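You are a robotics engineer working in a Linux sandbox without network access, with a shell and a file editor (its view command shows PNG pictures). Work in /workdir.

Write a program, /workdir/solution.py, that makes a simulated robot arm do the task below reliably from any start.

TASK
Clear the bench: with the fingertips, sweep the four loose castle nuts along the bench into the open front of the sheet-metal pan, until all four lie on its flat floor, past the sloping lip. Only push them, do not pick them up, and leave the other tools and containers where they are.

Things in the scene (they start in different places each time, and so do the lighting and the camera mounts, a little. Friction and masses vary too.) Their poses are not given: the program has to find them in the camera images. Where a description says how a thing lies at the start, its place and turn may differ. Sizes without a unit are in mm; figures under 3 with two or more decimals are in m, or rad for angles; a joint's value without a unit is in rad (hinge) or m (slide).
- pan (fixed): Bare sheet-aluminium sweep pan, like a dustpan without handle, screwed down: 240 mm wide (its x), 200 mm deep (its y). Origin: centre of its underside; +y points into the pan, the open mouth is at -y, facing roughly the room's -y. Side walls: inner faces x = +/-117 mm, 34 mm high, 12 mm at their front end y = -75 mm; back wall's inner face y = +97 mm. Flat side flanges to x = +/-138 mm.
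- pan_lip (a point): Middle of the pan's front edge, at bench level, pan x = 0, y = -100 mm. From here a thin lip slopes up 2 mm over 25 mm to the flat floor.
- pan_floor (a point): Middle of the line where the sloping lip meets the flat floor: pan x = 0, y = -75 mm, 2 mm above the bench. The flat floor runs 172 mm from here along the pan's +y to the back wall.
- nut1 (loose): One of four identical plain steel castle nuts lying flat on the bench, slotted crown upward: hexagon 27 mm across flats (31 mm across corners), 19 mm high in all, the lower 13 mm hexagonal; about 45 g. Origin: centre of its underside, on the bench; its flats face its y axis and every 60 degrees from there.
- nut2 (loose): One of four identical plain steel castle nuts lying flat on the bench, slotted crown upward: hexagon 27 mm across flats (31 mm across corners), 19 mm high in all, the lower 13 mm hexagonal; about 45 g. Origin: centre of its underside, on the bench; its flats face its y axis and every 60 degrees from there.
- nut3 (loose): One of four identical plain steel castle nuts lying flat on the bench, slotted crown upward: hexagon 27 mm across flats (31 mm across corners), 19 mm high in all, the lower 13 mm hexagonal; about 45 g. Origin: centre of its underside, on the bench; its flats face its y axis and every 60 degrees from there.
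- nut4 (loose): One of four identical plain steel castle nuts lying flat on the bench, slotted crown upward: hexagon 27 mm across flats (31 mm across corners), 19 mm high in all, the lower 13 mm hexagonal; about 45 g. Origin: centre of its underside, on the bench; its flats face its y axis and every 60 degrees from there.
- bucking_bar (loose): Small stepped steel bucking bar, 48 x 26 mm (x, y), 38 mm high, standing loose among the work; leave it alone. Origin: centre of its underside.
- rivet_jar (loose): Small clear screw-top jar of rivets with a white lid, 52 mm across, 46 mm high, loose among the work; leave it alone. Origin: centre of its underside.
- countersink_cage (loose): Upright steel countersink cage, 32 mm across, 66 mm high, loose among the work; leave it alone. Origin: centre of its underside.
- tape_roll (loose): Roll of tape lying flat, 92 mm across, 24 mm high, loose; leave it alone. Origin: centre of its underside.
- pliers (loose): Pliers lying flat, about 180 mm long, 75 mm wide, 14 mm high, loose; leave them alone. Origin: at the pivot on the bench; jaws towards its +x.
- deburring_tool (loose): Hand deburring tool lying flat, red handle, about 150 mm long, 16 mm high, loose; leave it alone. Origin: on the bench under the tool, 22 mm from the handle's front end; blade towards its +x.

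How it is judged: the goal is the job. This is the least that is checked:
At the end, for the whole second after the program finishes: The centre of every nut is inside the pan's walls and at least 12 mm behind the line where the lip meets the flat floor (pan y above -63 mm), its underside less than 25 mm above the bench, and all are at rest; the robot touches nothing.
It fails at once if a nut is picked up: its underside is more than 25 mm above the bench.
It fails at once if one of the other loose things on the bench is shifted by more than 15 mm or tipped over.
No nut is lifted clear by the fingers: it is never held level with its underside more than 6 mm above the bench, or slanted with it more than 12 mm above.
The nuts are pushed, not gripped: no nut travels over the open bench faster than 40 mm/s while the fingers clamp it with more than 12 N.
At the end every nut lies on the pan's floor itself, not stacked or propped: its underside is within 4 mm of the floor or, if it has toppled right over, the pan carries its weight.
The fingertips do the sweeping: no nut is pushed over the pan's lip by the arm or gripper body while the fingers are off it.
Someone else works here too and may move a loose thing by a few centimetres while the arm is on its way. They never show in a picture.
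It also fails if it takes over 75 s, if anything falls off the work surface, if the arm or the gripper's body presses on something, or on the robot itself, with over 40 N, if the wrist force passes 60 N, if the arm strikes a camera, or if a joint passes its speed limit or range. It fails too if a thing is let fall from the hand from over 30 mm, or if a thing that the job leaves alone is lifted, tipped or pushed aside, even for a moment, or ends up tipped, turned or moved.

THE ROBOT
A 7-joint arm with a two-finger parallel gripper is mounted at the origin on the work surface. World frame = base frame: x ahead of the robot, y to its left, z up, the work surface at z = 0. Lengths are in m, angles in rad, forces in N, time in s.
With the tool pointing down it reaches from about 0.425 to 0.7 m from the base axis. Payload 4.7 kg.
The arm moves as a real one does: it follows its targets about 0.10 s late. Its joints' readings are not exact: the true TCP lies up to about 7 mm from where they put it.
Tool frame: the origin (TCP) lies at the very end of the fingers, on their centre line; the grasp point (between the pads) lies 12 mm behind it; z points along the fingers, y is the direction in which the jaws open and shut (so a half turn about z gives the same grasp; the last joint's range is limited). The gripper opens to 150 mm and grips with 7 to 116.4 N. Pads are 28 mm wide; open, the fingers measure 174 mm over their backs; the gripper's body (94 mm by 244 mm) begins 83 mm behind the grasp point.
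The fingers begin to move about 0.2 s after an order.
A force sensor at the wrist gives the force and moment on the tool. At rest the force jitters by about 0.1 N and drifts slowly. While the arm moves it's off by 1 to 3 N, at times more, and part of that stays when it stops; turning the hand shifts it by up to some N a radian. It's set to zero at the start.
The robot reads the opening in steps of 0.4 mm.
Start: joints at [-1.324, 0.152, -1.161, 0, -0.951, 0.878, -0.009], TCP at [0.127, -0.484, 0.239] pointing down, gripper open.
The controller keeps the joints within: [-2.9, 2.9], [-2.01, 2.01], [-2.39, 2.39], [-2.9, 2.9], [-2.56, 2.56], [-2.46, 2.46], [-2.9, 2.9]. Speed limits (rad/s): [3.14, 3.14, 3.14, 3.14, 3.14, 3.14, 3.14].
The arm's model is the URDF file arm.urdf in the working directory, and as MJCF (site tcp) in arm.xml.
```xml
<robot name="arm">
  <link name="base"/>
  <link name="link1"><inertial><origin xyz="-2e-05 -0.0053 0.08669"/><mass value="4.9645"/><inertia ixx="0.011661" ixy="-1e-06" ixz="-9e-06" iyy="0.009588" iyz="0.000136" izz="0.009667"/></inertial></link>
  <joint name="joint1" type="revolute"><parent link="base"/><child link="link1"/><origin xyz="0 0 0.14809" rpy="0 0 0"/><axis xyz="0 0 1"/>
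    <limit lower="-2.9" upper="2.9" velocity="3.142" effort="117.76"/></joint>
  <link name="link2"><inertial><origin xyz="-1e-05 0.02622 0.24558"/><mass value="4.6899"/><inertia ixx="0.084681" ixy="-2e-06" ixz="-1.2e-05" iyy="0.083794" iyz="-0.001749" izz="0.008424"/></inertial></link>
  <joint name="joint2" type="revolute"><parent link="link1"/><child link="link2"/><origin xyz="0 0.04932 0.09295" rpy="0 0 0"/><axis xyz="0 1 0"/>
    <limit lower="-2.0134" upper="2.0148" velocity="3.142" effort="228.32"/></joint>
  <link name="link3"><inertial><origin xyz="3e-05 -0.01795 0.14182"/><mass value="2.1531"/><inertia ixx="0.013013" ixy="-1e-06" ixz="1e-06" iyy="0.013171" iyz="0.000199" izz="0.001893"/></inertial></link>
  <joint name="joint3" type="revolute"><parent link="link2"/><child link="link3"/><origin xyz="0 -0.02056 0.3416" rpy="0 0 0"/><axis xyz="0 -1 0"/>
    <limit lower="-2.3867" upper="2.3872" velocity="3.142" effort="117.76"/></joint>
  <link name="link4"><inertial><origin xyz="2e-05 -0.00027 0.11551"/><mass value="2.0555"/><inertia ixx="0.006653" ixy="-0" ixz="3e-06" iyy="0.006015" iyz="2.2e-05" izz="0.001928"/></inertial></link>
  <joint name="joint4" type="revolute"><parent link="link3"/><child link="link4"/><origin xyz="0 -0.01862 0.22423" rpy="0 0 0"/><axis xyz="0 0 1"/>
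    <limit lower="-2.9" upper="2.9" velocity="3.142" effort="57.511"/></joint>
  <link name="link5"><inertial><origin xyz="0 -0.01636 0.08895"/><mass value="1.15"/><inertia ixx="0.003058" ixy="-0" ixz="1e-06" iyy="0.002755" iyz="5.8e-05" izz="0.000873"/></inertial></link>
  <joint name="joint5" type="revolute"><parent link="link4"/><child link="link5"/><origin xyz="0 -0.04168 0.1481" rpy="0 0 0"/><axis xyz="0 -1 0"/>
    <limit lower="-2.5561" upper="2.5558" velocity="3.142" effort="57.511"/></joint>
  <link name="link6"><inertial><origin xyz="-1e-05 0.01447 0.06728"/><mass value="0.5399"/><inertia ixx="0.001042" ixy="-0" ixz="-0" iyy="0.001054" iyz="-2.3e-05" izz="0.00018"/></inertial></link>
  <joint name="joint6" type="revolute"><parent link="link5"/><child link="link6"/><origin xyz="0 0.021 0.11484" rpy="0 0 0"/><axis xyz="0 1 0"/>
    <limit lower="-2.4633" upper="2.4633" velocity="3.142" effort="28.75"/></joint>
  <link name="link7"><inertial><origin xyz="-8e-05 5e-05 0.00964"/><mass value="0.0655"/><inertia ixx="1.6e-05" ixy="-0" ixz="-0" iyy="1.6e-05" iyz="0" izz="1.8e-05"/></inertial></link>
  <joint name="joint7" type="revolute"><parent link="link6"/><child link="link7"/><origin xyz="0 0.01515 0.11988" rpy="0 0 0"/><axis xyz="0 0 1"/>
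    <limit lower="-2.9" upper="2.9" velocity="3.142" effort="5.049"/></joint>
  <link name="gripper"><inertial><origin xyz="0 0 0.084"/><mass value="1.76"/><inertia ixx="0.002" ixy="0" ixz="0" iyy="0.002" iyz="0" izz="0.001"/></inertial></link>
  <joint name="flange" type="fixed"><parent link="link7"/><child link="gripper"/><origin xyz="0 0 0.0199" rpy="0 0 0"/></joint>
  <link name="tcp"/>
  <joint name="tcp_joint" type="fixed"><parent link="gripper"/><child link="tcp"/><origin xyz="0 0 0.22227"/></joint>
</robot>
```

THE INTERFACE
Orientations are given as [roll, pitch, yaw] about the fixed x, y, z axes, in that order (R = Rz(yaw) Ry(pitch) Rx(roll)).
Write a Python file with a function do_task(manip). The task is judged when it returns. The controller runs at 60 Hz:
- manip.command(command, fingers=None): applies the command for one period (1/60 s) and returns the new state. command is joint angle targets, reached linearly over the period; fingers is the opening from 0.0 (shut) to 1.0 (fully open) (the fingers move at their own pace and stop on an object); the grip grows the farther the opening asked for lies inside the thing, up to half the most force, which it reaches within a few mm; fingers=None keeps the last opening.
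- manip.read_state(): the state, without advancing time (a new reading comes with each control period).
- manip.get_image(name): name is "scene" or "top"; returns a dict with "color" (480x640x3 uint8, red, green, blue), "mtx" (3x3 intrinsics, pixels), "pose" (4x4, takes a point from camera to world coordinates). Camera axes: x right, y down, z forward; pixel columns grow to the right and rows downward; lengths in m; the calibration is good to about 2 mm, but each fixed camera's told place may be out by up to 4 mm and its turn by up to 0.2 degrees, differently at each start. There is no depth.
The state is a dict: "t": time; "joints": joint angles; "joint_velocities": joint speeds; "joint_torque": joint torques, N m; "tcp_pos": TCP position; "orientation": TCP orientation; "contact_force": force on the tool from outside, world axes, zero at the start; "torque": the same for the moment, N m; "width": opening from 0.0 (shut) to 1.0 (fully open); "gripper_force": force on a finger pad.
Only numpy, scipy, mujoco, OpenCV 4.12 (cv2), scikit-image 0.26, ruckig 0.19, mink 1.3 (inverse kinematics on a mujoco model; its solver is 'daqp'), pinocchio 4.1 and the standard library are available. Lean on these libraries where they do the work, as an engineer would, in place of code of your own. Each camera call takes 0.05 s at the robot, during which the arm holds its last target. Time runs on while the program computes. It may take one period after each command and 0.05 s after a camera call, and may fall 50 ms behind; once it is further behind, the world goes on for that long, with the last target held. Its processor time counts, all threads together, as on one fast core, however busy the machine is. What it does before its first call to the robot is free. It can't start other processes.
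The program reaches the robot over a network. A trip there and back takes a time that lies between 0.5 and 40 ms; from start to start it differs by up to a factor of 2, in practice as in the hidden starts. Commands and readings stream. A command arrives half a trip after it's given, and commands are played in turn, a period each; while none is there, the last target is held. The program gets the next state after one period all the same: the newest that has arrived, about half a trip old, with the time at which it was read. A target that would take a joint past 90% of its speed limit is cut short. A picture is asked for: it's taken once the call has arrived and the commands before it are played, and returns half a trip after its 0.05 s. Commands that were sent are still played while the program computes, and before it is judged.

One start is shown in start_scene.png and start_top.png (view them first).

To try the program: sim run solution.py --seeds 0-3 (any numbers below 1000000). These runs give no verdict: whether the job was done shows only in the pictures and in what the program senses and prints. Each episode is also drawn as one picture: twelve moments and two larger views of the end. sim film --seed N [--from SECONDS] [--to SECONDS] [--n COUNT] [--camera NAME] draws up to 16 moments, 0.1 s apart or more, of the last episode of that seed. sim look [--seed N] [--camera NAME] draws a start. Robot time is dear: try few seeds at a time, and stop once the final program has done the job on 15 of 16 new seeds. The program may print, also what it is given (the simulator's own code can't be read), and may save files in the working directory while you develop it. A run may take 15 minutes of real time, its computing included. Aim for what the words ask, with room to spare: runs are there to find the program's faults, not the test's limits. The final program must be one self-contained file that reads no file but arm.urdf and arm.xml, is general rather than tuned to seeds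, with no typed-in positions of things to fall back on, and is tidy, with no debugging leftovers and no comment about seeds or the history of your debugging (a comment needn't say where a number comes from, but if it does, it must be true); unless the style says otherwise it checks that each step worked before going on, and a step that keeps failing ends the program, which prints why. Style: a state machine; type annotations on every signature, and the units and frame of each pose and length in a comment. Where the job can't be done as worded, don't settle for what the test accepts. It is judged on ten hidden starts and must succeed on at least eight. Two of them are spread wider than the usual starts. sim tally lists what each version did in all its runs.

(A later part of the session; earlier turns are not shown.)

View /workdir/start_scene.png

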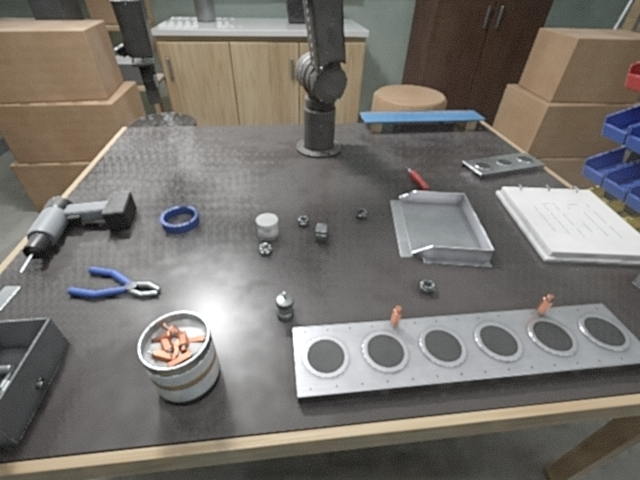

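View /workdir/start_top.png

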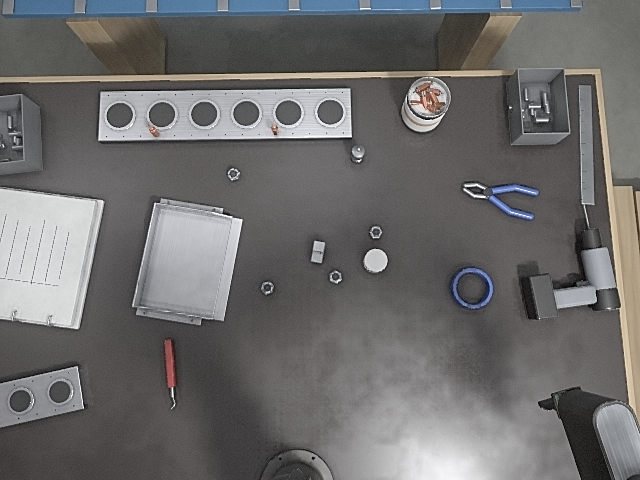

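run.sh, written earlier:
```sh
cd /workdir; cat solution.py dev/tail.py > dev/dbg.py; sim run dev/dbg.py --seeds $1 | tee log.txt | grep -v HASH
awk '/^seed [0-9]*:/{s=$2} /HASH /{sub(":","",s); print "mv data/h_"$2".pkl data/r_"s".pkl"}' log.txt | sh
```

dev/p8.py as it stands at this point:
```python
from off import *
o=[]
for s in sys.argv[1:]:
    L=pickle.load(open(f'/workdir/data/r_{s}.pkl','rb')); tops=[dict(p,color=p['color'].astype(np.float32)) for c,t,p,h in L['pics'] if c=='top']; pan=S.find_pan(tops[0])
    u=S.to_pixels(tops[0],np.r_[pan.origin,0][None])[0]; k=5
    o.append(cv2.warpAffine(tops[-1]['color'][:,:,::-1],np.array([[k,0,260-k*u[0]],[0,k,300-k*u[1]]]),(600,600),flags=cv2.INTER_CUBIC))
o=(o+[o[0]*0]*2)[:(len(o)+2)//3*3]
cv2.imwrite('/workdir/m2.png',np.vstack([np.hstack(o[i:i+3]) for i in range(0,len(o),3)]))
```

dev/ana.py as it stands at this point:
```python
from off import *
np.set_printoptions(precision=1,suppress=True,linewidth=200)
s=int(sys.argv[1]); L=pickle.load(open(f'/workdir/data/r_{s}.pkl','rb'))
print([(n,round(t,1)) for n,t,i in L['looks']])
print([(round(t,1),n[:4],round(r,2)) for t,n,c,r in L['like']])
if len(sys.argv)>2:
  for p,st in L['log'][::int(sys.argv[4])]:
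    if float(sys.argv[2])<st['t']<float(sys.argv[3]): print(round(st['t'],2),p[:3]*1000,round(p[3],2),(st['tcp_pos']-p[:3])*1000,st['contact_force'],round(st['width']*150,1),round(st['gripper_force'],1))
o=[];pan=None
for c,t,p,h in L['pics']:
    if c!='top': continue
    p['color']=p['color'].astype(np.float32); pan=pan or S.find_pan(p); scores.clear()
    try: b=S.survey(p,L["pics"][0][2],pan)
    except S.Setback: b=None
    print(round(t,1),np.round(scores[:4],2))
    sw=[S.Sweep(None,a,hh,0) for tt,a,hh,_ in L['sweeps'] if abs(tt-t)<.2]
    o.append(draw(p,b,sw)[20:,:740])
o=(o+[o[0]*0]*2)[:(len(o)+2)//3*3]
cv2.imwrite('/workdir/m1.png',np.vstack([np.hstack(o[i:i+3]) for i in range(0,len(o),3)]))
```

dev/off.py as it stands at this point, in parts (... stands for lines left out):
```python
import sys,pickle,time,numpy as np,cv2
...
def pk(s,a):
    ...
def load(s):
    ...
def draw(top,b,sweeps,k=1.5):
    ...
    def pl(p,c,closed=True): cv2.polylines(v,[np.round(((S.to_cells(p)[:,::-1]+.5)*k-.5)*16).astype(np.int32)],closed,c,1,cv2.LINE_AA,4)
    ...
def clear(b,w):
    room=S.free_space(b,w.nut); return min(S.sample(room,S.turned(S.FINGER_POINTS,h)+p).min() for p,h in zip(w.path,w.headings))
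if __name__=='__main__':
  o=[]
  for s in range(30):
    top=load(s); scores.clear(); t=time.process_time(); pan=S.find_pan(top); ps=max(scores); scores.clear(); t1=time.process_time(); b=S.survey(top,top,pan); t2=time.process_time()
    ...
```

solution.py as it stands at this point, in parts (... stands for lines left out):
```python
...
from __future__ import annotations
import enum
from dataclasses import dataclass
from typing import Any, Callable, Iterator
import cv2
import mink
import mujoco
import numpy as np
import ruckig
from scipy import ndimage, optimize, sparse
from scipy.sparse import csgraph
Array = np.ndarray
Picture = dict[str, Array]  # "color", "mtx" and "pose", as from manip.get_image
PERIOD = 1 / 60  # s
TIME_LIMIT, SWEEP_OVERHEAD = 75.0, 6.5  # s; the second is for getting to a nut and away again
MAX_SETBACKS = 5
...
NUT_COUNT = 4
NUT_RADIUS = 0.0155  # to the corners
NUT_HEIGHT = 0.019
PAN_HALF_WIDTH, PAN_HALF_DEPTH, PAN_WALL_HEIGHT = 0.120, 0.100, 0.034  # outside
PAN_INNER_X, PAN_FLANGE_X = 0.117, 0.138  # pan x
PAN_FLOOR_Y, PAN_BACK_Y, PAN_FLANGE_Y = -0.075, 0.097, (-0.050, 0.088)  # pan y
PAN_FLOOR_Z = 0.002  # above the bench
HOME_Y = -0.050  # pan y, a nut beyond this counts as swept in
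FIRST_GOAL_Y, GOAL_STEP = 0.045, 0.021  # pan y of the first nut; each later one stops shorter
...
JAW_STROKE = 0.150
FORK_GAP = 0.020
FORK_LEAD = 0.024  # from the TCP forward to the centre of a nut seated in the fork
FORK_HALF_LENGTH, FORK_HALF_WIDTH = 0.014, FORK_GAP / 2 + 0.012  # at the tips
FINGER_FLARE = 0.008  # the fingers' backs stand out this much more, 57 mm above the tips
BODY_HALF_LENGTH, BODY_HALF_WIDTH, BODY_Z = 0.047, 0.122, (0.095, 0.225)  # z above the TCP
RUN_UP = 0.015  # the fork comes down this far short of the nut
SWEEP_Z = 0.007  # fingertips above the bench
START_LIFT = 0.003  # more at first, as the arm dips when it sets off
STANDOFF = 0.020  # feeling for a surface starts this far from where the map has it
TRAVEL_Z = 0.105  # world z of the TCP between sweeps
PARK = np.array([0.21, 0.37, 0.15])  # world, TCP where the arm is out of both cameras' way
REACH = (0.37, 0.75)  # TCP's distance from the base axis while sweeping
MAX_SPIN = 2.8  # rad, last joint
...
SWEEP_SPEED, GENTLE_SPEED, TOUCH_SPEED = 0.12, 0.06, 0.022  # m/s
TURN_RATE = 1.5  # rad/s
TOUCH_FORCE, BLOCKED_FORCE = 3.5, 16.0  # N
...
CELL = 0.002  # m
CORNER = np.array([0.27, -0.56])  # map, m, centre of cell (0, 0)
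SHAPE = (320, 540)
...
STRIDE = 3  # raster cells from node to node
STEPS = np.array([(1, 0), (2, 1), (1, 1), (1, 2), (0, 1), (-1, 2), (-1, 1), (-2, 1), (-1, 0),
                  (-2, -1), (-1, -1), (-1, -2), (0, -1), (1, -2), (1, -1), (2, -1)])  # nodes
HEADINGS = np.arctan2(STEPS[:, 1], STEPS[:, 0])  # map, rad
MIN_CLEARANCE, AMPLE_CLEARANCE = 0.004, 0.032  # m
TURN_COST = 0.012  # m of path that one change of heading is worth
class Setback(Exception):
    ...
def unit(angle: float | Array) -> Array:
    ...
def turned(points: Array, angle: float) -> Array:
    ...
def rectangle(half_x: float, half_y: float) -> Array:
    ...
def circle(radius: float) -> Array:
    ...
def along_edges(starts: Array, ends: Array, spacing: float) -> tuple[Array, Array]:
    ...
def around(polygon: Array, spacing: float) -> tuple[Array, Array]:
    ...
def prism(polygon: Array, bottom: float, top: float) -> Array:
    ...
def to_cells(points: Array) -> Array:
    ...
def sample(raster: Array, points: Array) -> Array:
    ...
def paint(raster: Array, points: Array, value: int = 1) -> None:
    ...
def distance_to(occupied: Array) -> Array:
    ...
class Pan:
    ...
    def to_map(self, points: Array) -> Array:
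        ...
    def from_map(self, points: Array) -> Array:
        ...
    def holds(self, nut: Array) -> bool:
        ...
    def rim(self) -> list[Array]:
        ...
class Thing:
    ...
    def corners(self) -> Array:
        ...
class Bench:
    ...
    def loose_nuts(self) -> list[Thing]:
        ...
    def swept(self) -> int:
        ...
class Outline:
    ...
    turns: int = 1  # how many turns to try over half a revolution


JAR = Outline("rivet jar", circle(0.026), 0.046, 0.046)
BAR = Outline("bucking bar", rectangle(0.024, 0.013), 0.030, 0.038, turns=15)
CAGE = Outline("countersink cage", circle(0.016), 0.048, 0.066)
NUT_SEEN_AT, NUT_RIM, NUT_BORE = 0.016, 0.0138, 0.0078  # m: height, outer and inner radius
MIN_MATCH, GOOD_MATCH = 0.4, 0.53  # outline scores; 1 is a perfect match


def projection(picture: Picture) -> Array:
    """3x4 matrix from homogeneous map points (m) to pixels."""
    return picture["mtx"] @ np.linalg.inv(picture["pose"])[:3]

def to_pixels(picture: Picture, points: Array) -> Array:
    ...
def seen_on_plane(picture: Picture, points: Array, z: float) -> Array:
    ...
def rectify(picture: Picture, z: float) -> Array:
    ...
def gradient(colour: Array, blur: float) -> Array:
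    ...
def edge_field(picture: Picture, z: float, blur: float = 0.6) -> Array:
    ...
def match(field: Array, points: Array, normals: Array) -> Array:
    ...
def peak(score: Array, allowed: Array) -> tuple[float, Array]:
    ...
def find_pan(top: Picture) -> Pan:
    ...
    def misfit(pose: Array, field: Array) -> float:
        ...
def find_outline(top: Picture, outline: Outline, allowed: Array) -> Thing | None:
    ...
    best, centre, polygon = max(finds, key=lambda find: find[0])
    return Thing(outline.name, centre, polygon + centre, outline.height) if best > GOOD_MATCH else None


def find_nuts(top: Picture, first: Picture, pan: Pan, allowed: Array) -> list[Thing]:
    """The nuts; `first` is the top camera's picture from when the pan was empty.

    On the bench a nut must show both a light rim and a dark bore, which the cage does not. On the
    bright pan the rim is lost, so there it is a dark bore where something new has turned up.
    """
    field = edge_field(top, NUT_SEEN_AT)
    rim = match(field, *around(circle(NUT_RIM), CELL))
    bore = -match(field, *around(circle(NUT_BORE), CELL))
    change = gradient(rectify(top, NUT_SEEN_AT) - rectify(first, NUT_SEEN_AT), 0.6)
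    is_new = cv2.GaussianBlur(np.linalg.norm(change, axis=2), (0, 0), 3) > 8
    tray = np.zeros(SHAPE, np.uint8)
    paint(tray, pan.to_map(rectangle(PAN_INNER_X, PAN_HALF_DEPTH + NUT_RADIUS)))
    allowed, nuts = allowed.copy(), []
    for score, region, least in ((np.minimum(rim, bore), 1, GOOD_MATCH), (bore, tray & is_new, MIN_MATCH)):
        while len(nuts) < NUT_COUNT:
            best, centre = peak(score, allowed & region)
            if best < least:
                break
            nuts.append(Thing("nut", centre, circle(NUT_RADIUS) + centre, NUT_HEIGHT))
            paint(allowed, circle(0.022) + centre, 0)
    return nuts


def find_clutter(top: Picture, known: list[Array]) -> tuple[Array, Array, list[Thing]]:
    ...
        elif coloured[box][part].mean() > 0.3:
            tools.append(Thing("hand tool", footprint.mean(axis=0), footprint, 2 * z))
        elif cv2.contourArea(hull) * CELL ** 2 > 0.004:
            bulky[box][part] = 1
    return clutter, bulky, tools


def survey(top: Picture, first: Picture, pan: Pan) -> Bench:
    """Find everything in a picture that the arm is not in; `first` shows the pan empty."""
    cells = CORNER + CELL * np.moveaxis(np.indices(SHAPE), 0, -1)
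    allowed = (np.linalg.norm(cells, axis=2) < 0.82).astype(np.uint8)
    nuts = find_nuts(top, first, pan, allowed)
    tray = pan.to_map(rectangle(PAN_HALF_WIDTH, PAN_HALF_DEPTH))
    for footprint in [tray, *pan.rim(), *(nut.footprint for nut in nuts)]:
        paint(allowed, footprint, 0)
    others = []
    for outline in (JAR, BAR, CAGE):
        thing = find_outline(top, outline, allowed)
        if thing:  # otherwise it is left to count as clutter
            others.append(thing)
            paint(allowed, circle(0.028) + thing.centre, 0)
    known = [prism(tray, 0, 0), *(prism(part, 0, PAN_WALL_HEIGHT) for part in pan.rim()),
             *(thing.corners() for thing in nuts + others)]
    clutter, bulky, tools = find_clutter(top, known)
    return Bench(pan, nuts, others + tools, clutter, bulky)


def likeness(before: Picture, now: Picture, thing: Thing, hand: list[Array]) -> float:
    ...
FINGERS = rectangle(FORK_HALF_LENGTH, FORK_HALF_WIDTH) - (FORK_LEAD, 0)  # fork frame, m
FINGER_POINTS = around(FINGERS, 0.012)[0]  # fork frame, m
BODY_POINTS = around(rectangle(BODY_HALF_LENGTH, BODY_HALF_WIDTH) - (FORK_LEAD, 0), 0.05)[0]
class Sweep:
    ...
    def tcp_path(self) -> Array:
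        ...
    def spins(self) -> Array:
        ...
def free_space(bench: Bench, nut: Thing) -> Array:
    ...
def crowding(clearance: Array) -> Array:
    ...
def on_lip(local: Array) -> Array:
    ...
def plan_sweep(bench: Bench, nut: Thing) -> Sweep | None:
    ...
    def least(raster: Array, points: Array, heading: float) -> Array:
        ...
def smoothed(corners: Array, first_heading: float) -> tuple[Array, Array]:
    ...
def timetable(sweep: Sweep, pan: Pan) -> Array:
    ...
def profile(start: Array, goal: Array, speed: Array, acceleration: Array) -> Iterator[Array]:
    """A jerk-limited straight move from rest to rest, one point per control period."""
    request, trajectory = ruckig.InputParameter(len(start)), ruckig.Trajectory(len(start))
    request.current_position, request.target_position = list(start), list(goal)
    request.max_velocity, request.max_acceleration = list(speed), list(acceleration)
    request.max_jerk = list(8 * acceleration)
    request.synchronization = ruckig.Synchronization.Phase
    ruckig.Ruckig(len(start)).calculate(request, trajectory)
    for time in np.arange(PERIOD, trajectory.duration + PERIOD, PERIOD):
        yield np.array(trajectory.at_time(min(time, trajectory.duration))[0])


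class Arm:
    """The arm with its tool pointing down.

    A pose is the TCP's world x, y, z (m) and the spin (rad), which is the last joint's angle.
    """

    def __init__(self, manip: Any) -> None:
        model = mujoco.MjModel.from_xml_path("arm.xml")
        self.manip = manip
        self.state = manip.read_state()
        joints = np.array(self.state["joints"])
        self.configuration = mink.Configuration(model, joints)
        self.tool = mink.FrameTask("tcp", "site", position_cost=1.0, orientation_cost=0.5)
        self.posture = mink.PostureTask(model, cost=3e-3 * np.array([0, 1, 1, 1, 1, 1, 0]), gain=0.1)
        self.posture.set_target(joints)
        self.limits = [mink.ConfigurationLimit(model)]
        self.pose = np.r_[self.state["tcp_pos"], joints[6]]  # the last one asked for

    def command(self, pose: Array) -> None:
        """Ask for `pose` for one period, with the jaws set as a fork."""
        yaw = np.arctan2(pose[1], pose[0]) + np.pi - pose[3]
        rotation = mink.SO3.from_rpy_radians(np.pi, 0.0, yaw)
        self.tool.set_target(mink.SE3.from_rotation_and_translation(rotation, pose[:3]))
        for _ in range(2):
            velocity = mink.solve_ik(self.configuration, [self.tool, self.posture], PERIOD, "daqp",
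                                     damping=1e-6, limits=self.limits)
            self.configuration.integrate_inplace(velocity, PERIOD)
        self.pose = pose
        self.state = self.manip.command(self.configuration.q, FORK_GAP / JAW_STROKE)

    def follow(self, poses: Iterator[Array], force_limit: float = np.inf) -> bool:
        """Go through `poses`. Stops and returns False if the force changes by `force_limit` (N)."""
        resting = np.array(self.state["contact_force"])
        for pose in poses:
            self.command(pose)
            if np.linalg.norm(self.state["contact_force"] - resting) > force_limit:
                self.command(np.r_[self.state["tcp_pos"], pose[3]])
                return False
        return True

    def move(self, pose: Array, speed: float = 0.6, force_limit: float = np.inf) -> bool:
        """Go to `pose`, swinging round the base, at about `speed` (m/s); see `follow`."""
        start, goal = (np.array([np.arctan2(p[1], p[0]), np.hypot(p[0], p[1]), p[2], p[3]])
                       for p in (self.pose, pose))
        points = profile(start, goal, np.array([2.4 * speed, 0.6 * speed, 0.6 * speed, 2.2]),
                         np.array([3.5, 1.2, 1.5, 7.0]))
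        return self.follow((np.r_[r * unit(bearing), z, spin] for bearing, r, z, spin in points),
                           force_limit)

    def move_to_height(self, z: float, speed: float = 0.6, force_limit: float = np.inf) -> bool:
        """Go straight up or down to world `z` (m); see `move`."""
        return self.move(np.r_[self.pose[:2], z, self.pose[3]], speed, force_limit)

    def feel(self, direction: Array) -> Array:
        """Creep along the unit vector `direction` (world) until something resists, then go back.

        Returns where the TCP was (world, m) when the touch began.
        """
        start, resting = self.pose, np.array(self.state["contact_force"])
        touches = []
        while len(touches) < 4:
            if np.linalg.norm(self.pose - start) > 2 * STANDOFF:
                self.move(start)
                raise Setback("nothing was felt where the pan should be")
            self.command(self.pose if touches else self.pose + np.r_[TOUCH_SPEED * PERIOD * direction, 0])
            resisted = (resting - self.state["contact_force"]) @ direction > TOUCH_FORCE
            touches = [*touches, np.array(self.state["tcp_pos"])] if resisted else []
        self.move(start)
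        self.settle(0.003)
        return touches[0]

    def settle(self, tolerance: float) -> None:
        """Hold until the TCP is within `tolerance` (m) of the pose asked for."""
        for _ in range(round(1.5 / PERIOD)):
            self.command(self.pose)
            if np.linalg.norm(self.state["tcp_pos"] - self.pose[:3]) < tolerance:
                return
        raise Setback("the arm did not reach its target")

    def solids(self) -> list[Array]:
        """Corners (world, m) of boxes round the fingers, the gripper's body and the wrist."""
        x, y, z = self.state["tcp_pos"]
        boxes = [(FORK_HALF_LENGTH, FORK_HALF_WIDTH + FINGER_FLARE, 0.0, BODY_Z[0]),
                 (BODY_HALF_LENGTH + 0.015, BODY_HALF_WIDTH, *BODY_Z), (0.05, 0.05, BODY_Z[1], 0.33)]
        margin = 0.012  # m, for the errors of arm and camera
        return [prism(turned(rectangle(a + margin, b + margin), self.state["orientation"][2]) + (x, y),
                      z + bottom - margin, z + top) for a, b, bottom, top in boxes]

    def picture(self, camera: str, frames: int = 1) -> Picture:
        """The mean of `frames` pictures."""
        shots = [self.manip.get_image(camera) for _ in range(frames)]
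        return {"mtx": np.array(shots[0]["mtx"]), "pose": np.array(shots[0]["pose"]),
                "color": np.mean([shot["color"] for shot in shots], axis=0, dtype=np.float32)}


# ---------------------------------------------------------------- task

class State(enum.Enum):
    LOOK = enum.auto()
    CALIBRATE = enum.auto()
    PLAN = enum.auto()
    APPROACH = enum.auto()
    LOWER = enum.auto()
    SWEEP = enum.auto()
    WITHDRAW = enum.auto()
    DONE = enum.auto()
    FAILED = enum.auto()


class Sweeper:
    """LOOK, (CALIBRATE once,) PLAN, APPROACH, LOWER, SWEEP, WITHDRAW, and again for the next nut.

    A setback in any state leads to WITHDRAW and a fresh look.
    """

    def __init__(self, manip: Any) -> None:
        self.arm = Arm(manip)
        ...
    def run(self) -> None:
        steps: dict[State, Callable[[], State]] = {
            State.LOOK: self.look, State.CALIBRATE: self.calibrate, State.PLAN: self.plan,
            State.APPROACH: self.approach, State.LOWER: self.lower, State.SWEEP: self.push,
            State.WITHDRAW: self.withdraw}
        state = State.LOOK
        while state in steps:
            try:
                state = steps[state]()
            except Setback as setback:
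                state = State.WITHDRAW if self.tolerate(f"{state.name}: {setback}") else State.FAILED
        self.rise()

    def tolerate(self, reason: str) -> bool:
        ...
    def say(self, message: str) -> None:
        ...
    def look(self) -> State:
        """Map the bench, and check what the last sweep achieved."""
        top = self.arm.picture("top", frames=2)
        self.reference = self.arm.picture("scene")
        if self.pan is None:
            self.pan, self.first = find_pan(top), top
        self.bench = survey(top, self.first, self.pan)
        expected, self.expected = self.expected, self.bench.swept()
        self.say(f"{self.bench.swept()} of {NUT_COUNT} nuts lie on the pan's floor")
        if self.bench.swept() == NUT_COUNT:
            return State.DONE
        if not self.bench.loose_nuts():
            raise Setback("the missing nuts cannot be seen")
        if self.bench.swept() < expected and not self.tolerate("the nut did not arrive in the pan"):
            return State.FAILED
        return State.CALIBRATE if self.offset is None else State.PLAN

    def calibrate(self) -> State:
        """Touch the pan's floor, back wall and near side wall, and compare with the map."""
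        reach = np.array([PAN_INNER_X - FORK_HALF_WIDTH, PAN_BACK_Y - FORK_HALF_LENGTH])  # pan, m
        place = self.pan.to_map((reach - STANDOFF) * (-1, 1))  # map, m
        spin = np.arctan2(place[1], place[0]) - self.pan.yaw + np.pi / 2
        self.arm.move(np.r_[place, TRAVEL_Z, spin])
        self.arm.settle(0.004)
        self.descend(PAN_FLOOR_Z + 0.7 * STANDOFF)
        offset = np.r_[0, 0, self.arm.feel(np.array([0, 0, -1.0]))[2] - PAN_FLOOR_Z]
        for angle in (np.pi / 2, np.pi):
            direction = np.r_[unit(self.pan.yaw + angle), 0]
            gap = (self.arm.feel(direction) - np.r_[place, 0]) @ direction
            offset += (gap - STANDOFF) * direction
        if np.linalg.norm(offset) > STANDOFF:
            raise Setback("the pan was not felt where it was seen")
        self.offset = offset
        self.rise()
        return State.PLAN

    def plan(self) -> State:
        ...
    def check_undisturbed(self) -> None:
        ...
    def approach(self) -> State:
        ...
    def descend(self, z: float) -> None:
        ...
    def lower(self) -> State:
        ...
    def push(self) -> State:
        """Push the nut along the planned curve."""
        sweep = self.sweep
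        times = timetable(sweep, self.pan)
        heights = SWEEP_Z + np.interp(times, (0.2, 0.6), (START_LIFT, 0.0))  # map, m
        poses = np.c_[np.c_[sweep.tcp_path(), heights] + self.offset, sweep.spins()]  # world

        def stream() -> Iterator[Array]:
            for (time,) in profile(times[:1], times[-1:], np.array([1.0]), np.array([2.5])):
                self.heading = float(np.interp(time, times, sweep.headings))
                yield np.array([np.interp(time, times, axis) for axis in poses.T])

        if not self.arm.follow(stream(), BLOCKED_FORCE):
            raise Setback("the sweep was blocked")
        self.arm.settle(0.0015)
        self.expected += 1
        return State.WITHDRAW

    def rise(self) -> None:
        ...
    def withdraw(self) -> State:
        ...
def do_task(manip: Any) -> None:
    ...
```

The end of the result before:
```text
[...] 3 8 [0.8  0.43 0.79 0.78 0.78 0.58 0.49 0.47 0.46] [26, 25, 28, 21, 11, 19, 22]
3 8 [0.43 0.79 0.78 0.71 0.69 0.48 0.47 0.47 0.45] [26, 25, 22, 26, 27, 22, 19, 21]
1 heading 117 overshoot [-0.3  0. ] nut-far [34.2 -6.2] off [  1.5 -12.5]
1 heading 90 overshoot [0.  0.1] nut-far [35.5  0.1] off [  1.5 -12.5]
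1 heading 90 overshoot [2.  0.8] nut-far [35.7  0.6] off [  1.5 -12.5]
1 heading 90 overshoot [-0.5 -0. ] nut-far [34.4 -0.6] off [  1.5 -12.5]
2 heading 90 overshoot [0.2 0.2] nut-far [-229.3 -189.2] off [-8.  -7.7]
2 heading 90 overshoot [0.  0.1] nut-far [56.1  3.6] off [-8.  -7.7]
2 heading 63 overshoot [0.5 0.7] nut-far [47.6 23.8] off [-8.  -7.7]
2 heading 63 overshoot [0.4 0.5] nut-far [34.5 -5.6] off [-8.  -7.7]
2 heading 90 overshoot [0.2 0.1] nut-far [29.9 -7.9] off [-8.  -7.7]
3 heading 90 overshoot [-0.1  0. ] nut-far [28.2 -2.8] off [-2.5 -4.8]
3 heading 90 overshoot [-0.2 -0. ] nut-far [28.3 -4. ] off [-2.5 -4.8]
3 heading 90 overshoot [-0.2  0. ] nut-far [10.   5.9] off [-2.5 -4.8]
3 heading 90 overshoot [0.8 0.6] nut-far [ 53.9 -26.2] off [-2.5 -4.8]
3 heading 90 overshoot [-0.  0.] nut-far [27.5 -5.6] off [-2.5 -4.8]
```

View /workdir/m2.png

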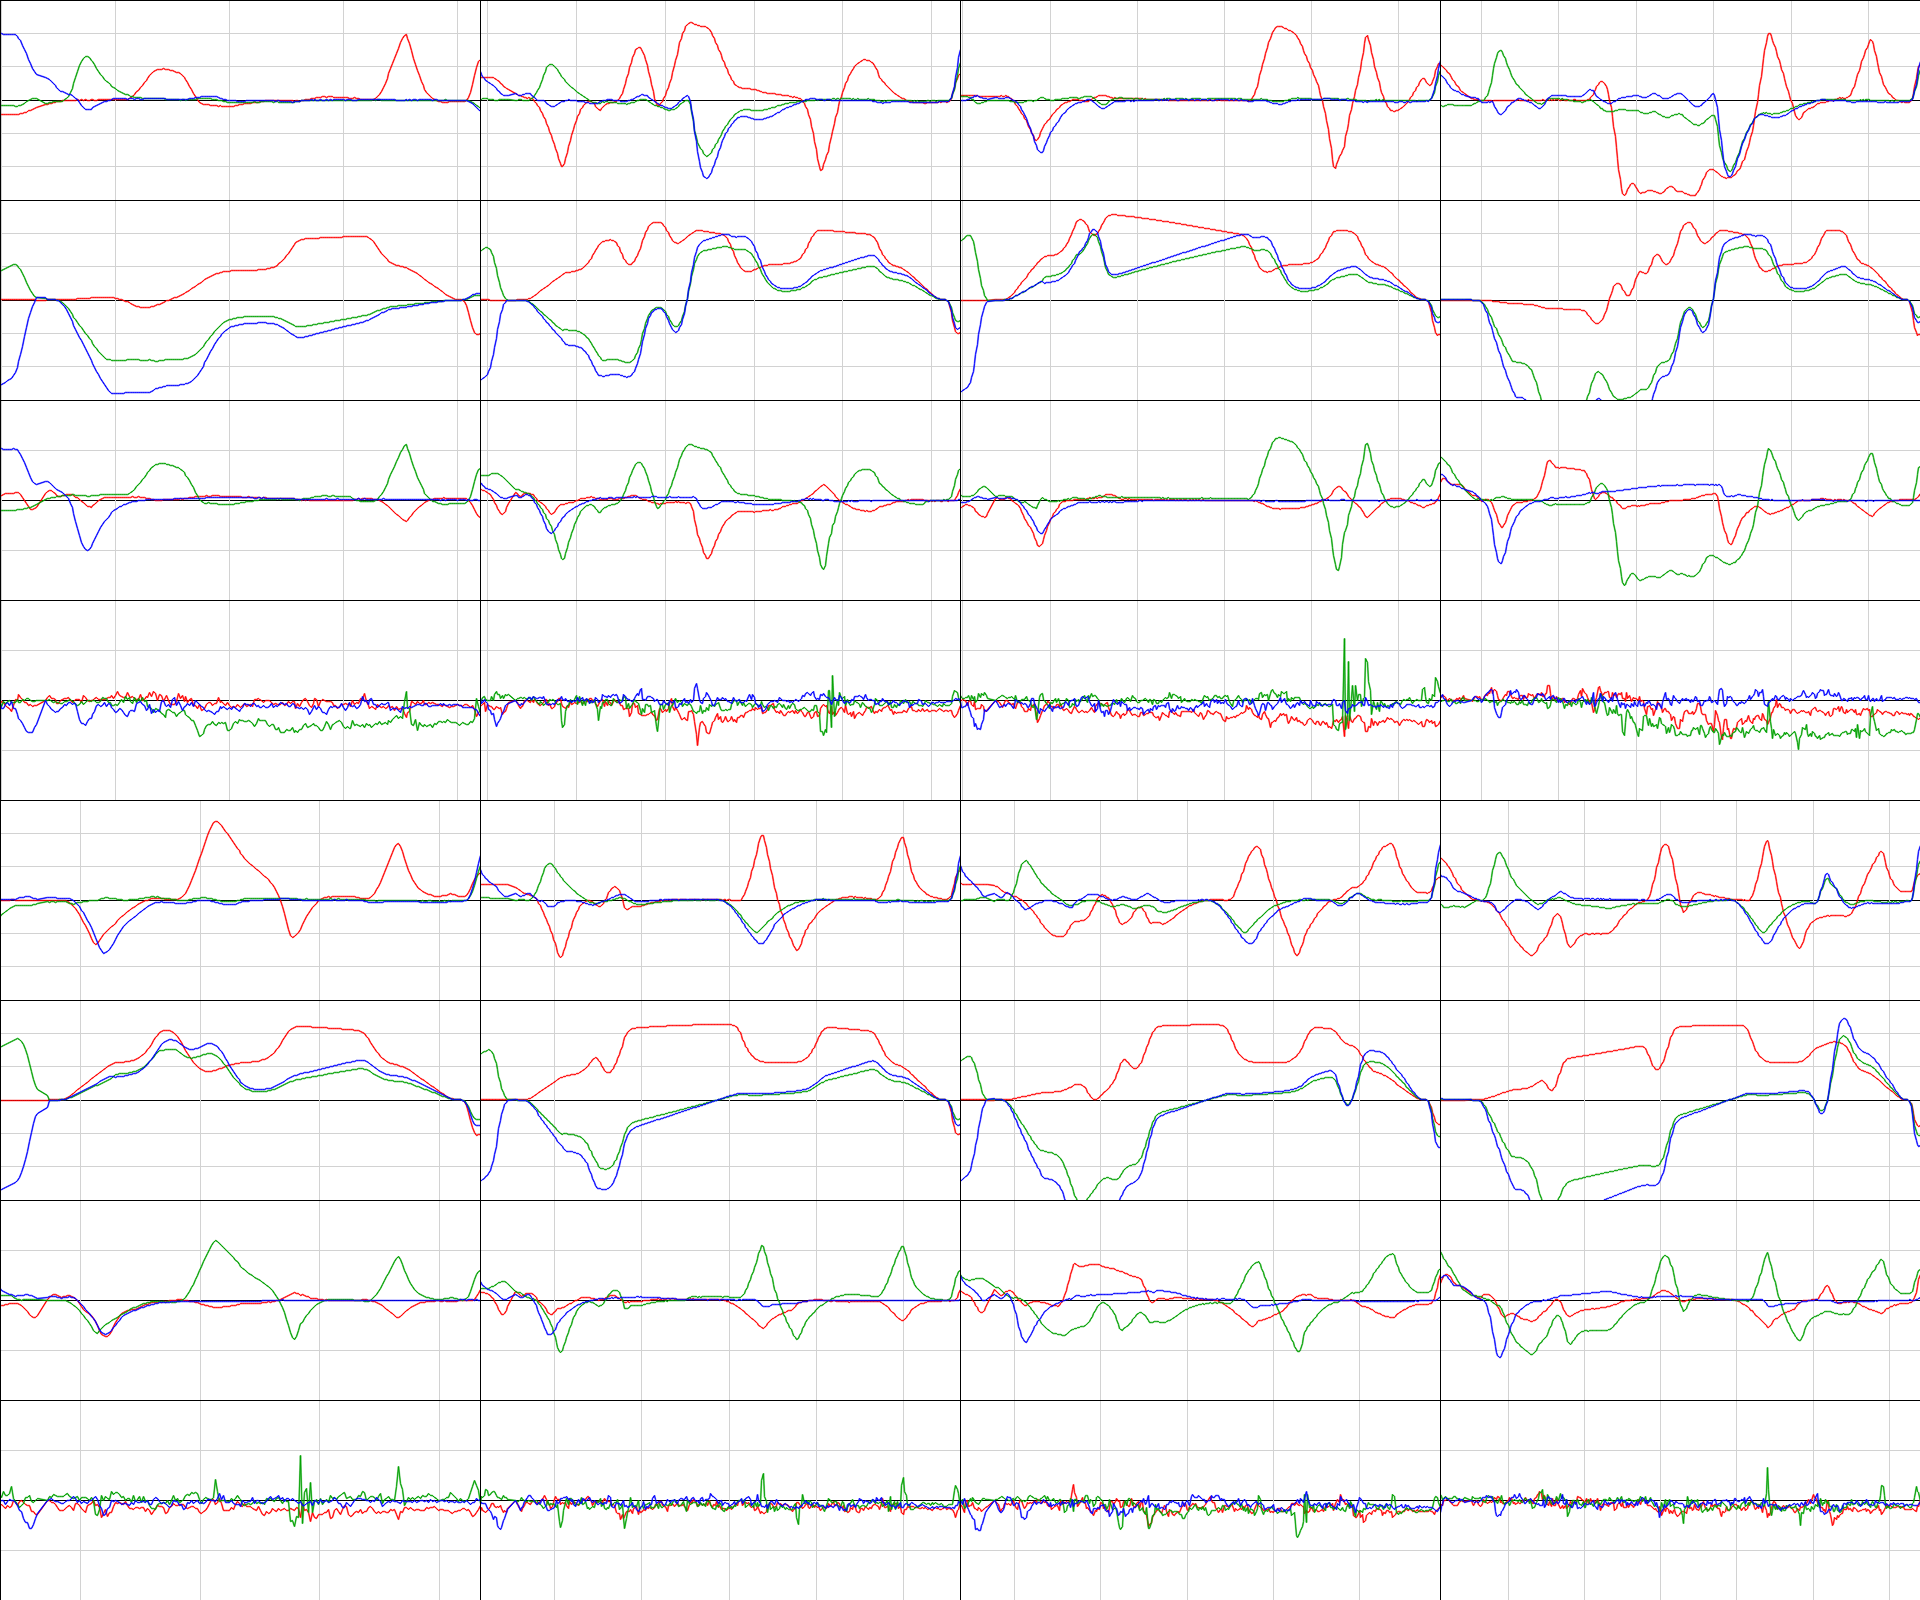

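```bash
cd /workdir; cat > dev/p11.py <<'E'
from off import *
np.set_printoptions(precision=2,suppress=True,linewidth=200)
cells = S.CORNER + S.CELL * np.moveaxis(np.indices(S.SHAPE), 0, -1)
ims=[(f'g{s}',load(s)) for s in range(30)]
for s in (1,2,3):
    L=pickle.load(open(f'/workdir/data/r_{s}.pkl','rb')); ims+=[(f'r{s}',dict(p,color=p['color'].astype(np.float32))) for c,t,p,h in L['pics'] if c=='top'][1:3]
for name,top in ims:
    f=S.edge_field(top,.016); g=cv2.cvtColor(S.rectify(top,.016),cv2.COLOR_RGB2GRAY)
    rim=S.match(f,*S.around(S.circle(.0138),.002)); bore=-S.match(f,*S.around(S.circle(.0078),.002))
    r=np.linalg.norm(np.mgrid[-7:8,-7:8],axis=0)*2; k=lambda m:cv2.filter2D(g,-1,(m/m.sum()).astype(np.float32))
    ratio=k(r<5.5)/k((r>9)&(r<12.5)); sc=np.minimum(rim,bore); al=(np.linalg.norm(cells,axis=2)<.82).astype(np.uint8); row=[]
    for i in range(6):
        b,c=S.peak(sc,al); S.paint(al,S.circle(.022)+c,0); row.append((b,S.sample(ratio,c[None])[0]))
    row=np.array(row); al2=al&(ratio<.72); print(name,row[:,0],row[:,1],round(S.peak(sc,al2)[0],2))
E
python3 dev/p11.py
```

```text
g0 [0.82 0.81 0.81 0.79 0.42 0.41] [0.38 0.35 0.31 0.35 0.68 0.28] 0.4
g1 [0.84 0.81 0.81 0.78 0.42 0.39] [0.46 0.47 0.5  0.45 0.7  0.41] 0.37
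g2 [0.83 0.82 0.79 0.77 0.55 0.4 ] [0.3  0.27 0.31 0.28 0.7  0.6 ] 0.4
g3 [0.83 0.81 0.79 0.79 0.43 0.43] [0.29 0.38 0.38 0.36 0.76 0.34] 0.39
g4 [0.82 0.81 0.81 0.73 0.43 0.4 ] [0.47 0.41 0.42 0.43 0.36 0.88] 0.31
g5 [0.83 0.78 0.76 0.76 0.38 0.38] [0.35 0.33 0.38 0.37 0.33 0.61] 0.37
g6 [0.82 0.82 0.8  0.75 0.46 0.46] [0.38 0.46 0.45 0.43 0.35 0.83] 0.27
g7 [0.84 0.83 0.82 0.82 0.52 0.44] [0.37 0.39 0.39 0.51 0.62 0.67] 0.44
g8 [0.86 0.85 0.84 0.84 0.48 0.41] [0.23 0.27 0.4  0.36 0.4  0.87] 0.22
g9 [0.83 0.82 0.82 0.8  0.48 0.43] [0.28 0.3  0.32 0.28 0.33 0.56] 0.41
g10 [0.83 0.83 0.82 0.79 0.45 0.41] [0.44 0.47 0.52 0.45 0.71 0.36] 0.4
g11 [0.84 0.81 0.79 0.79 0.49 0.43] [0.47 0.37 0.37 0.3  0.87 0.34] 0.21
g12 [0.86 0.86 0.85 0.84 0.43 0.4 ] [0.3  0.37 0.33 0.37 0.6  0.86] 0.32
g13 [0.84 0.83 0.82 0.81 0.46 0.4 ] [0.35 0.37 0.5  0.52 0.79 0.69] 0.39
g14 [0.86 0.84 0.84 0.81 0.44 0.42] [0.4  0.47 0.46 0.55 0.33 0.76] 0.3
g15 [0.84 0.84 0.79 0.78 0.39 0.38] [0.48 0.49 0.49 0.57 0.85 0.87] 0.32
g16 [0.82 0.82 0.81 0.81 0.44 0.41] [0.34 0.41 0.51 0.43 0.78 0.88] 0.4
g17 [0.82 0.79 0.78 0.72 0.42 0.42] [0.45 0.38 0.42 0.5  0.82 0.64] 0.39
g18 [0.82 0.8  0.79 0.76 0.45 0.44] [0.39 0.34 0.43 0.38 0.36 0.77] 0.35
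g19 [0.81 0.8  0.8  0.76 0.45 0.41] [0.44 0.49 0.47 0.53 0.81 0.51] 0.31
g20 [0.83 0.83 0.8  0.78 0.42 0.41] [0.46 0.38 0.44 0.46 0.86 0.44] 0.2
g21 [0.83 0.81 0.8  0.73 0.44 0.4 ] [0.46 0.5  0.49 0.72 0.61 0.32] 0.35
g22 [0.86 0.84 0.82 0.8  0.51 0.43] [0.4  0.4  0.46 0.37 0.7  0.35] 0.42
g23 [0.84 0.82 0.82 0.73 0.42 0.4 ] [0.47 0.43 0.46 0.7  0.4  0.81] 0.33
g24 [0.85 0.83 0.81 0.74 0.43 0.4 ] [0.3  0.26 0.25 0.27 0.77 0.37] 0.38
g25 [0.84 0.82 0.82 0.8  0.47 0.39] [0.37 0.53 0.47 0.51 0.73 0.87] 0.39
g26 [0.82 0.82 0.81 0.78 0.46 0.41] [0.46 0.43 0.41 0.51 0.42 0.87] 0.29
g27 [0.85 0.85 0.83 0.82 0.49 0.42] [0.4  0.39 0.41 0.47 0.65 0.38] 0.3
g28 [0.84 0.84 0.83 0.82 0.48 0.42] [0.43 0.37 0.35 0.49 0.72 0.92] 0.38
g29 [0.83 0.83 0.83 0.8  0.42 0.41] [0.4  0.37 0.42 0.43 0.63 0.32] 0.39
r1 [0.83 0.8  0.77 0.42 0.41 0.39] [0.45 0.47 0.51 0.68 0.42 0.68] 0.31
r1 [0.83 0.77 0.42 0.41 0.39 0.39] [0.45 0.51 0.68 0.42 0.43 0.69] 0.38
r2 [0.78 0.78 0.76 0.54 0.39 0.39] [0.3  0.3  0.33 0.7  0.59 0.53] 0.36
r2 [0.77 0.71 0.56 0.4  0.39 0.38] [0.3  0.34 0.68 0.58 0.88 0.27] 0.36
r3 [0.82 0.8  0.79 0.43 0.43 0.4 ] [0.29 0.34 0.36 0.76 0.35 0.56] 0.38
r3 [0.83 0.8  0.44 0.43 0.41 0.38] [0.29 0.34 0.76 0.35 0.57 0.61] 0.3
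```

```bash
cd /workdir; python3 - <<'E'
s=open('solution.py').read()
def rep(a,b):
    global s
    assert s.count(a)==1,a
    s=s.replace(a,b)
rep("MIN_MATCH, GOOD_MATCH = 0.4, 0.53","MIN_MATCH, GOOD_MATCH = 0.48, 0.56")
rep("paint(allowed, circle(0.022) + centre, 0)","paint(allowed, circle(0.023) + centre, 0)")
rep('''def survey(top: Picture, first: Picture, pan: Pan) -> Bench:
    """Find everything in a picture that the arm is not in; `first` shows the pan empty."""''','''def survey(top: Picture, first: Picture, pan: Pan, not_nuts: list[Thing]) -> Bench:
    """Find everything in a picture that the arm is not in.

    `first` shows the pan empty; no nut is looked for where one of `not_nuts` was last seen.
    """''')
rep("    nuts = find_nuts(top, first, pan, allowed)\n","""    taken = np.zeros(SHAPE, np.uint8)
    for thing in not_nuts:
        paint(taken, thing.footprint)
    nuts = find_nuts(top, first, pan, allowed & (distance_to(taken) > 0.008))
""")
rep("survey(top, self.first, self.pan)","survey(top, self.first, self.pan, self.bench.others if self.bench else [])")
rep('''        self.rise()
        return State.PLAN
''','''        return State.WITHDRAW
''')
rep('''    """LOOK, (CALIBRATE once,) PLAN, APPROACH, LOWER, SWEEP, WITHDRAW, and again for the next nut.
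''','''    """LOOK, CALIBRATE, WITHDRAW; then for each nut LOOK, PLAN, APPROACH, LOWER, SWEEP, WITHDRAW.
''')
rep("a dark bore, which the cage does not. On the\n    bright pan the rim is lost, so there it is a dark bore where something new has turned up.","a dark bore. On the bright pan the rim is\n    lost, so there it is a dark bore where something new has turned up.")
open('solution.py','w').write(s)
E
sed -i 's/S.survey(top,top,pan)/S.survey(top,top,pan,[])/' dev/off.py
sed -i 's/b=S.survey(p,L\["pics"\]\[0\]\[2\],pan)/b=S.survey(p,L["pics"][0][2],pan,b.others if o else [])/' dev/ana.py
cat > dev/like.py <<'E'
from off import *
for s in sys.argv[1:]:
    L=pickle.load(open(f'/workdir/data/r_{s}.pkl','rb')); P=[(c,t,dict(p,color=p['color'].astype(np.float32)),h) for c,t,p,h in L['pics']]
    top=P[0][2]; b=S.survey(top,top,S.find_pan(top),[]); ref=P[1][2]
    for c,t,p,h in [q for q in P[2:] if q[0]=='scene'][:3]: print(s,round(t,1),[(k.name[:3],round(S.likeness(ref,p,k,h),2)) for k in b.nuts+b.others])
E
python3 dev/like.py 2 3
cat > dev/audit.py <<'E'
from off import *
np.set_printoptions(precision=0,suppress=True,linewidth=200)
ims=[]
for s in sys.argv[1:]:
  L=pickle.load(open(f'/workdir/data/r_{s}.pkl','rb')); log=L['log']; X=np.array([st['tcp_pos'] for p,st in log]); Y=np.array([st['orientation'][2] for p,st in log]); F=np.array([st['contact_force'] for p,st in log]); G=np.array([st['gripper_force'] for p,st in log])
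  tops=[(t,dict(p,color=p['color'].astype(np.float32))) for c,t,p,h in L['pics'] if c=='top']; pan=S.find_pan(tops[0][1]); B=[]; lo=9
  for t,p in tops:
      scores.clear(); B.append((t,S.survey(p,tops[0][1],pan,B[-1][1].others if B else [])))
  out=[]; zb=min(X[:,2])
  for k,(n,t,i) in enumerate(L['looks']):
    if n=='push':
        i0=L['looks'][k-1][2]; j=L['looks'][k+1][2]; _,path,h,off=[w for w in L['sweeps'] if w[0]<t][-1]; b=[b for tt,b in B if tt<t][-1]; a=[b for tt,b in B if tt>t][0]
        e=S.turned(min((q.centre for q in a.nuts),key=lambda c:np.linalg.norm(c-path[-1]))-path[-1],-h[-1])*1000
        occ=b.clutter.copy()
        for o in b.others:
            if o.name!='hand tool': S.paint(occ,o.footprint)
        D=S.distance_to(occ); pts=S.around(S.rectangle(.014,.025),.005)[0]
        c=min(S.sample(D,S.turned(pts,Y[m])+X[m,:2]-off).min() for m in range(i0,j+40) if X[m,2]<.07)
        cn=S.sample(D,path[15:]).min()-.0155
        out.append(f'land{e} clr {c*1000:.0f}/{cn*1000:.0f} z {(X[i:j,2].min()-zb)*1000:.0f} F {np.linalg.norm(F[i:j]-F[i],axis=1).max():.0f} g {G[i:j].max():.1f}')
  a,b=B[min(1,len(B)-1)][1],B[-1][1]
  mv=[round(1000*min([np.linalg.norm(o.centre-q.centre) for q in b.others if q.name==o.name] or [9]),1) for o in a.others if o.name!='hand tool']
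  print(s,' | '.join(out)); print('    moved',mv,'final',[(pan.from_map(n.centre)*1000).round().astype(int).tolist() for n in b.nuts],'minlike',round(min(r[3] for r in L['like']),2),'T',round(log[-1][1]['t'],1))
  f=lambda p:S.rectify(p,.012)[::-1,::-1,::-1][20:290,20:520].clip(0,255).astype(np.uint8)
  v=np.hstack([f(tops[min(1,len(B)-1)][1]),f(tops[-1][1])]); cv2.putText(v,s,(5,260),0,.7,(0,255,255),2); ims.append(v)
ims=(ims+[ims[0]*0])[:(len(ims)+1)//2*2]
cv2.imwrite('/workdir/m1.png',np.vstack([np.hstack(ims[i:i+2]) for i in range(0,len(ims),2)]))
E
sh dev/run.sh 2-5; python3 dev/audit.py 2 3 4 5
```

View /workdir/m1.png

```text
2 11.8 [('nut', 0.99), ('nut', 0.21), ('nut', 0.99), ('nut', 1.0), ('riv', 1.0), ('buc', 0.99), ('cou', 0.94), ('han', 1.0), ('han', 0.94), ('han', 1.0)]
2 12.6 [('nut', 1.0), ('nut', 0.31), ('nut', 0.89), ('nut', 0.97), ('riv', 0.99), ('buc', 0.95), ('cou', 0.94), ('han', 0.98), ('han', 0.98), ('han', 0.99)]
2 18.1 [('nut', -0.07), ('nut', 0.21), ('nut', 0.99), ('nut', 1.0), ('riv', 1.0), ('buc', 0.99), ('cou', 0.95), ('han', 1.0), ('han', 0.99), ('han', 1.0)]
3 11.3 [('nut', 1.0), ('nut', 1.0), ('nut', 0.1), ('nut', 0.99), ('riv', 1.0), ('buc', 0.99), ('cou', 1.0), ('han', 1.0), ('han', 0.99), ('han', 1.0)]
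3 12.2 [('nut', 1.0), ('nut', 0.99), ('nut', 0.12), ('nut', 0.99), ('riv', 1.0), ('buc', 0.99), ('cou', 1.0), ('han', 1.0), ('han', 0.99), ('han', 1.0)]
3 18.1 [('nut', 1.0), ('nut', 0.1), ('nut', 0.09), ('nut', 1.0), ('riv', 1.0), ('buc', 1.0), ('cou', 1.0), ('han', 1.0), ('han', 0.99), ('han', 1.0)]
seed 2: ran (52.58 s, 2.87 s of it while the program computed)
  peaks (forces smoothed over 0.04 s; joint_speed as a share of its limit): {'wrist_N': 14.79, 'joint_speed': 0.75}; upsets: ['nut1 was moved 19 mm at 1.9 s']
  printed:
    [  0.0 s] 0 of 4 nuts lie on the pan's floor
    [  8.7 s] offset [-8.  -7.7 -1.1]
    [ 10.4 s] 0 of 4 nuts lie on the pan's floor
    [ 19.1 s] 1 of 4 nuts lie on the pan's floor
    [ 29.2 s] 2 of 4 nuts lie on the pan's floor
    [ 40.8 s] 3 of 4 nuts lie on the pan's floor
    [ 50.7 s] 4 of 4 nuts lie on the pan's floor
seed 3: ran (52.16 s, 2.96 s of it while the program computed)
  peaks (forces smoothed over 0.04 s; joint_speed as a share of its limit): {'wrist_N': 14.86, 'joint_speed': 0.74}; upsets: ['nut1 was moved 25 mm at 1.5 s']
  printed:
    [  0.0 s] 0 of 4 nuts lie on the pan's floor
    [  8.7 s] offset [-2.5 -4.8 -1.1]
    [ 10.3 s] 0 of 4 nuts lie on the pan's floor
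    [ 19.3 s] 1 of 4 nuts lie on the pan's floor
    [ 28.8 s] 2 of 4 nuts lie on the pan's floor
    [ 38.8 s] 3 of 4 nuts lie on the pan's floor
    [ 50.3 s] 4 of 4 nuts lie on the pan's floor
seed 4: ran (55.24 s, 2.84 s of it while the program computed)
  peaks (forces smoothed over 0.04 s; joint_speed as a share of its limit): {'wrist_N': 15.69, 'joint_speed': 0.74}
  printed:
    [  0.0 s] 0 of 4 nuts lie on the pan's floor
    [  8.7 s] offset [ 0.4 -4.3 -1.2]
    [ 10.5 s] 0 of 4 nuts lie on the pan's floor
    [ 19.7 s] 1 of 4 nuts lie on the pan's floor
    [ 30.8 s] 2 of 4 nuts lie on the pan's floor
    [ 41.3 s] 3 of 4 nuts lie on the pan's floor
    [ 53.4 s] 4 of 4 nuts lie on the pan's floor
seed 5: ran (50.81 s, 2.91 s of it while the program computed)
  peaks (forces smoothed over 0.04 s; joint_speed as a share of its limit): {'wrist_N': 14.71, 'joint_speed': 0.75}
  printed:
    [  0.0 s] 0 of 4 nuts lie on the pan's floor
    [  8.5 s] offset [-2.6 -6.3 -1.1]
    [ 10.1 s] 0 of 4 nuts lie on the pan's floor
    [ 19.6 s] 1 of 4 nuts lie on the pan's floor
    [ 28.1 s] 2 of 4 nuts lie on the pan's floor
    [ 38.4 s] 3 of 4 nuts lie on the pan's floor
    [ 48.9 s] 4 of 4 nuts lie on the pan's floor
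seed 2 drawn, picture: /workdir/pics/film_42_2.png
seed 3 drawn, picture: /workdir/pics/film_42_3.png
seed 4 drawn, picture: /workdir/pics/film_42_4.png
seed 5 drawn, picture: /workdir/pics/film_42_5.png
4 run
2 land[-0.  0.] clr 80/89 z 5 F 4 g 0.2 | land[-1. -1.] clr 13/22 z 4 F 4 g 0.2 | land[-1.  0.] clr 24/33 z 2 F 4 g 0.2 | land[-1. -2.] clr 4/17 z 2 F 4 g 0.2
    moved [np.float64(0.0), np.float64(0.0), np.float64(0.1)] final [[-51, 1], [35, -21], [-3, 21], [-8, 0]] minlike 0.85 T 50.7
3 land[-0. -0.] clr 55/72 z 4 F 3 g 0.1 | land[-0. -3.] clr 19/32 z 4 F 4 g 0.2 | land[ 2. -1.] clr 35/44 z 5 F 3 g 0.1 | land[-0. -1.] clr 26/33 z 3 F 5 g 0.2
    moved [np.float64(0.0), np.float64(0.1), np.float64(0.1)] final [[-66, -19], [-63, 44], [4, 24], [70, 7]] minlike 0.89 T 50.3
4 land[-1. -2.] clr 80/75 z 3 F 4 g 0.3 | land[ 0. -1.] clr 29/68 z 3 F 4 g 0.2 | land[0. 0.] clr 31/41 z 5 F 3 g 0.1 | land[-0. -1.] clr 14/32 z 2 F 5 g 0.4
    moved [np.float64(0.0), np.float64(0.0), np.float64(0.0)] final [[-34, 23], [67, 3], [37, 45], [8, -16]] minlike 0.7 T 53.4
5 land[-1. -0.] clr 49/60 z 3 F 4 g 0.3 | land[-1. -0.] clr 22/31 z 5 F 3 g 0.1 | land[-1. -0.] clr 29/46 z 2 F 6 g 0.1 | land[-2. -2.] clr 35/43 z 2 F 4 g 0.4
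    moved [np.float64(0.0), np.float64(0.0), np.float64(0.0)] final [[16, 3], [56, -15], [24, 46], [-69, 25]] minlike 0.94 T 48.9
```

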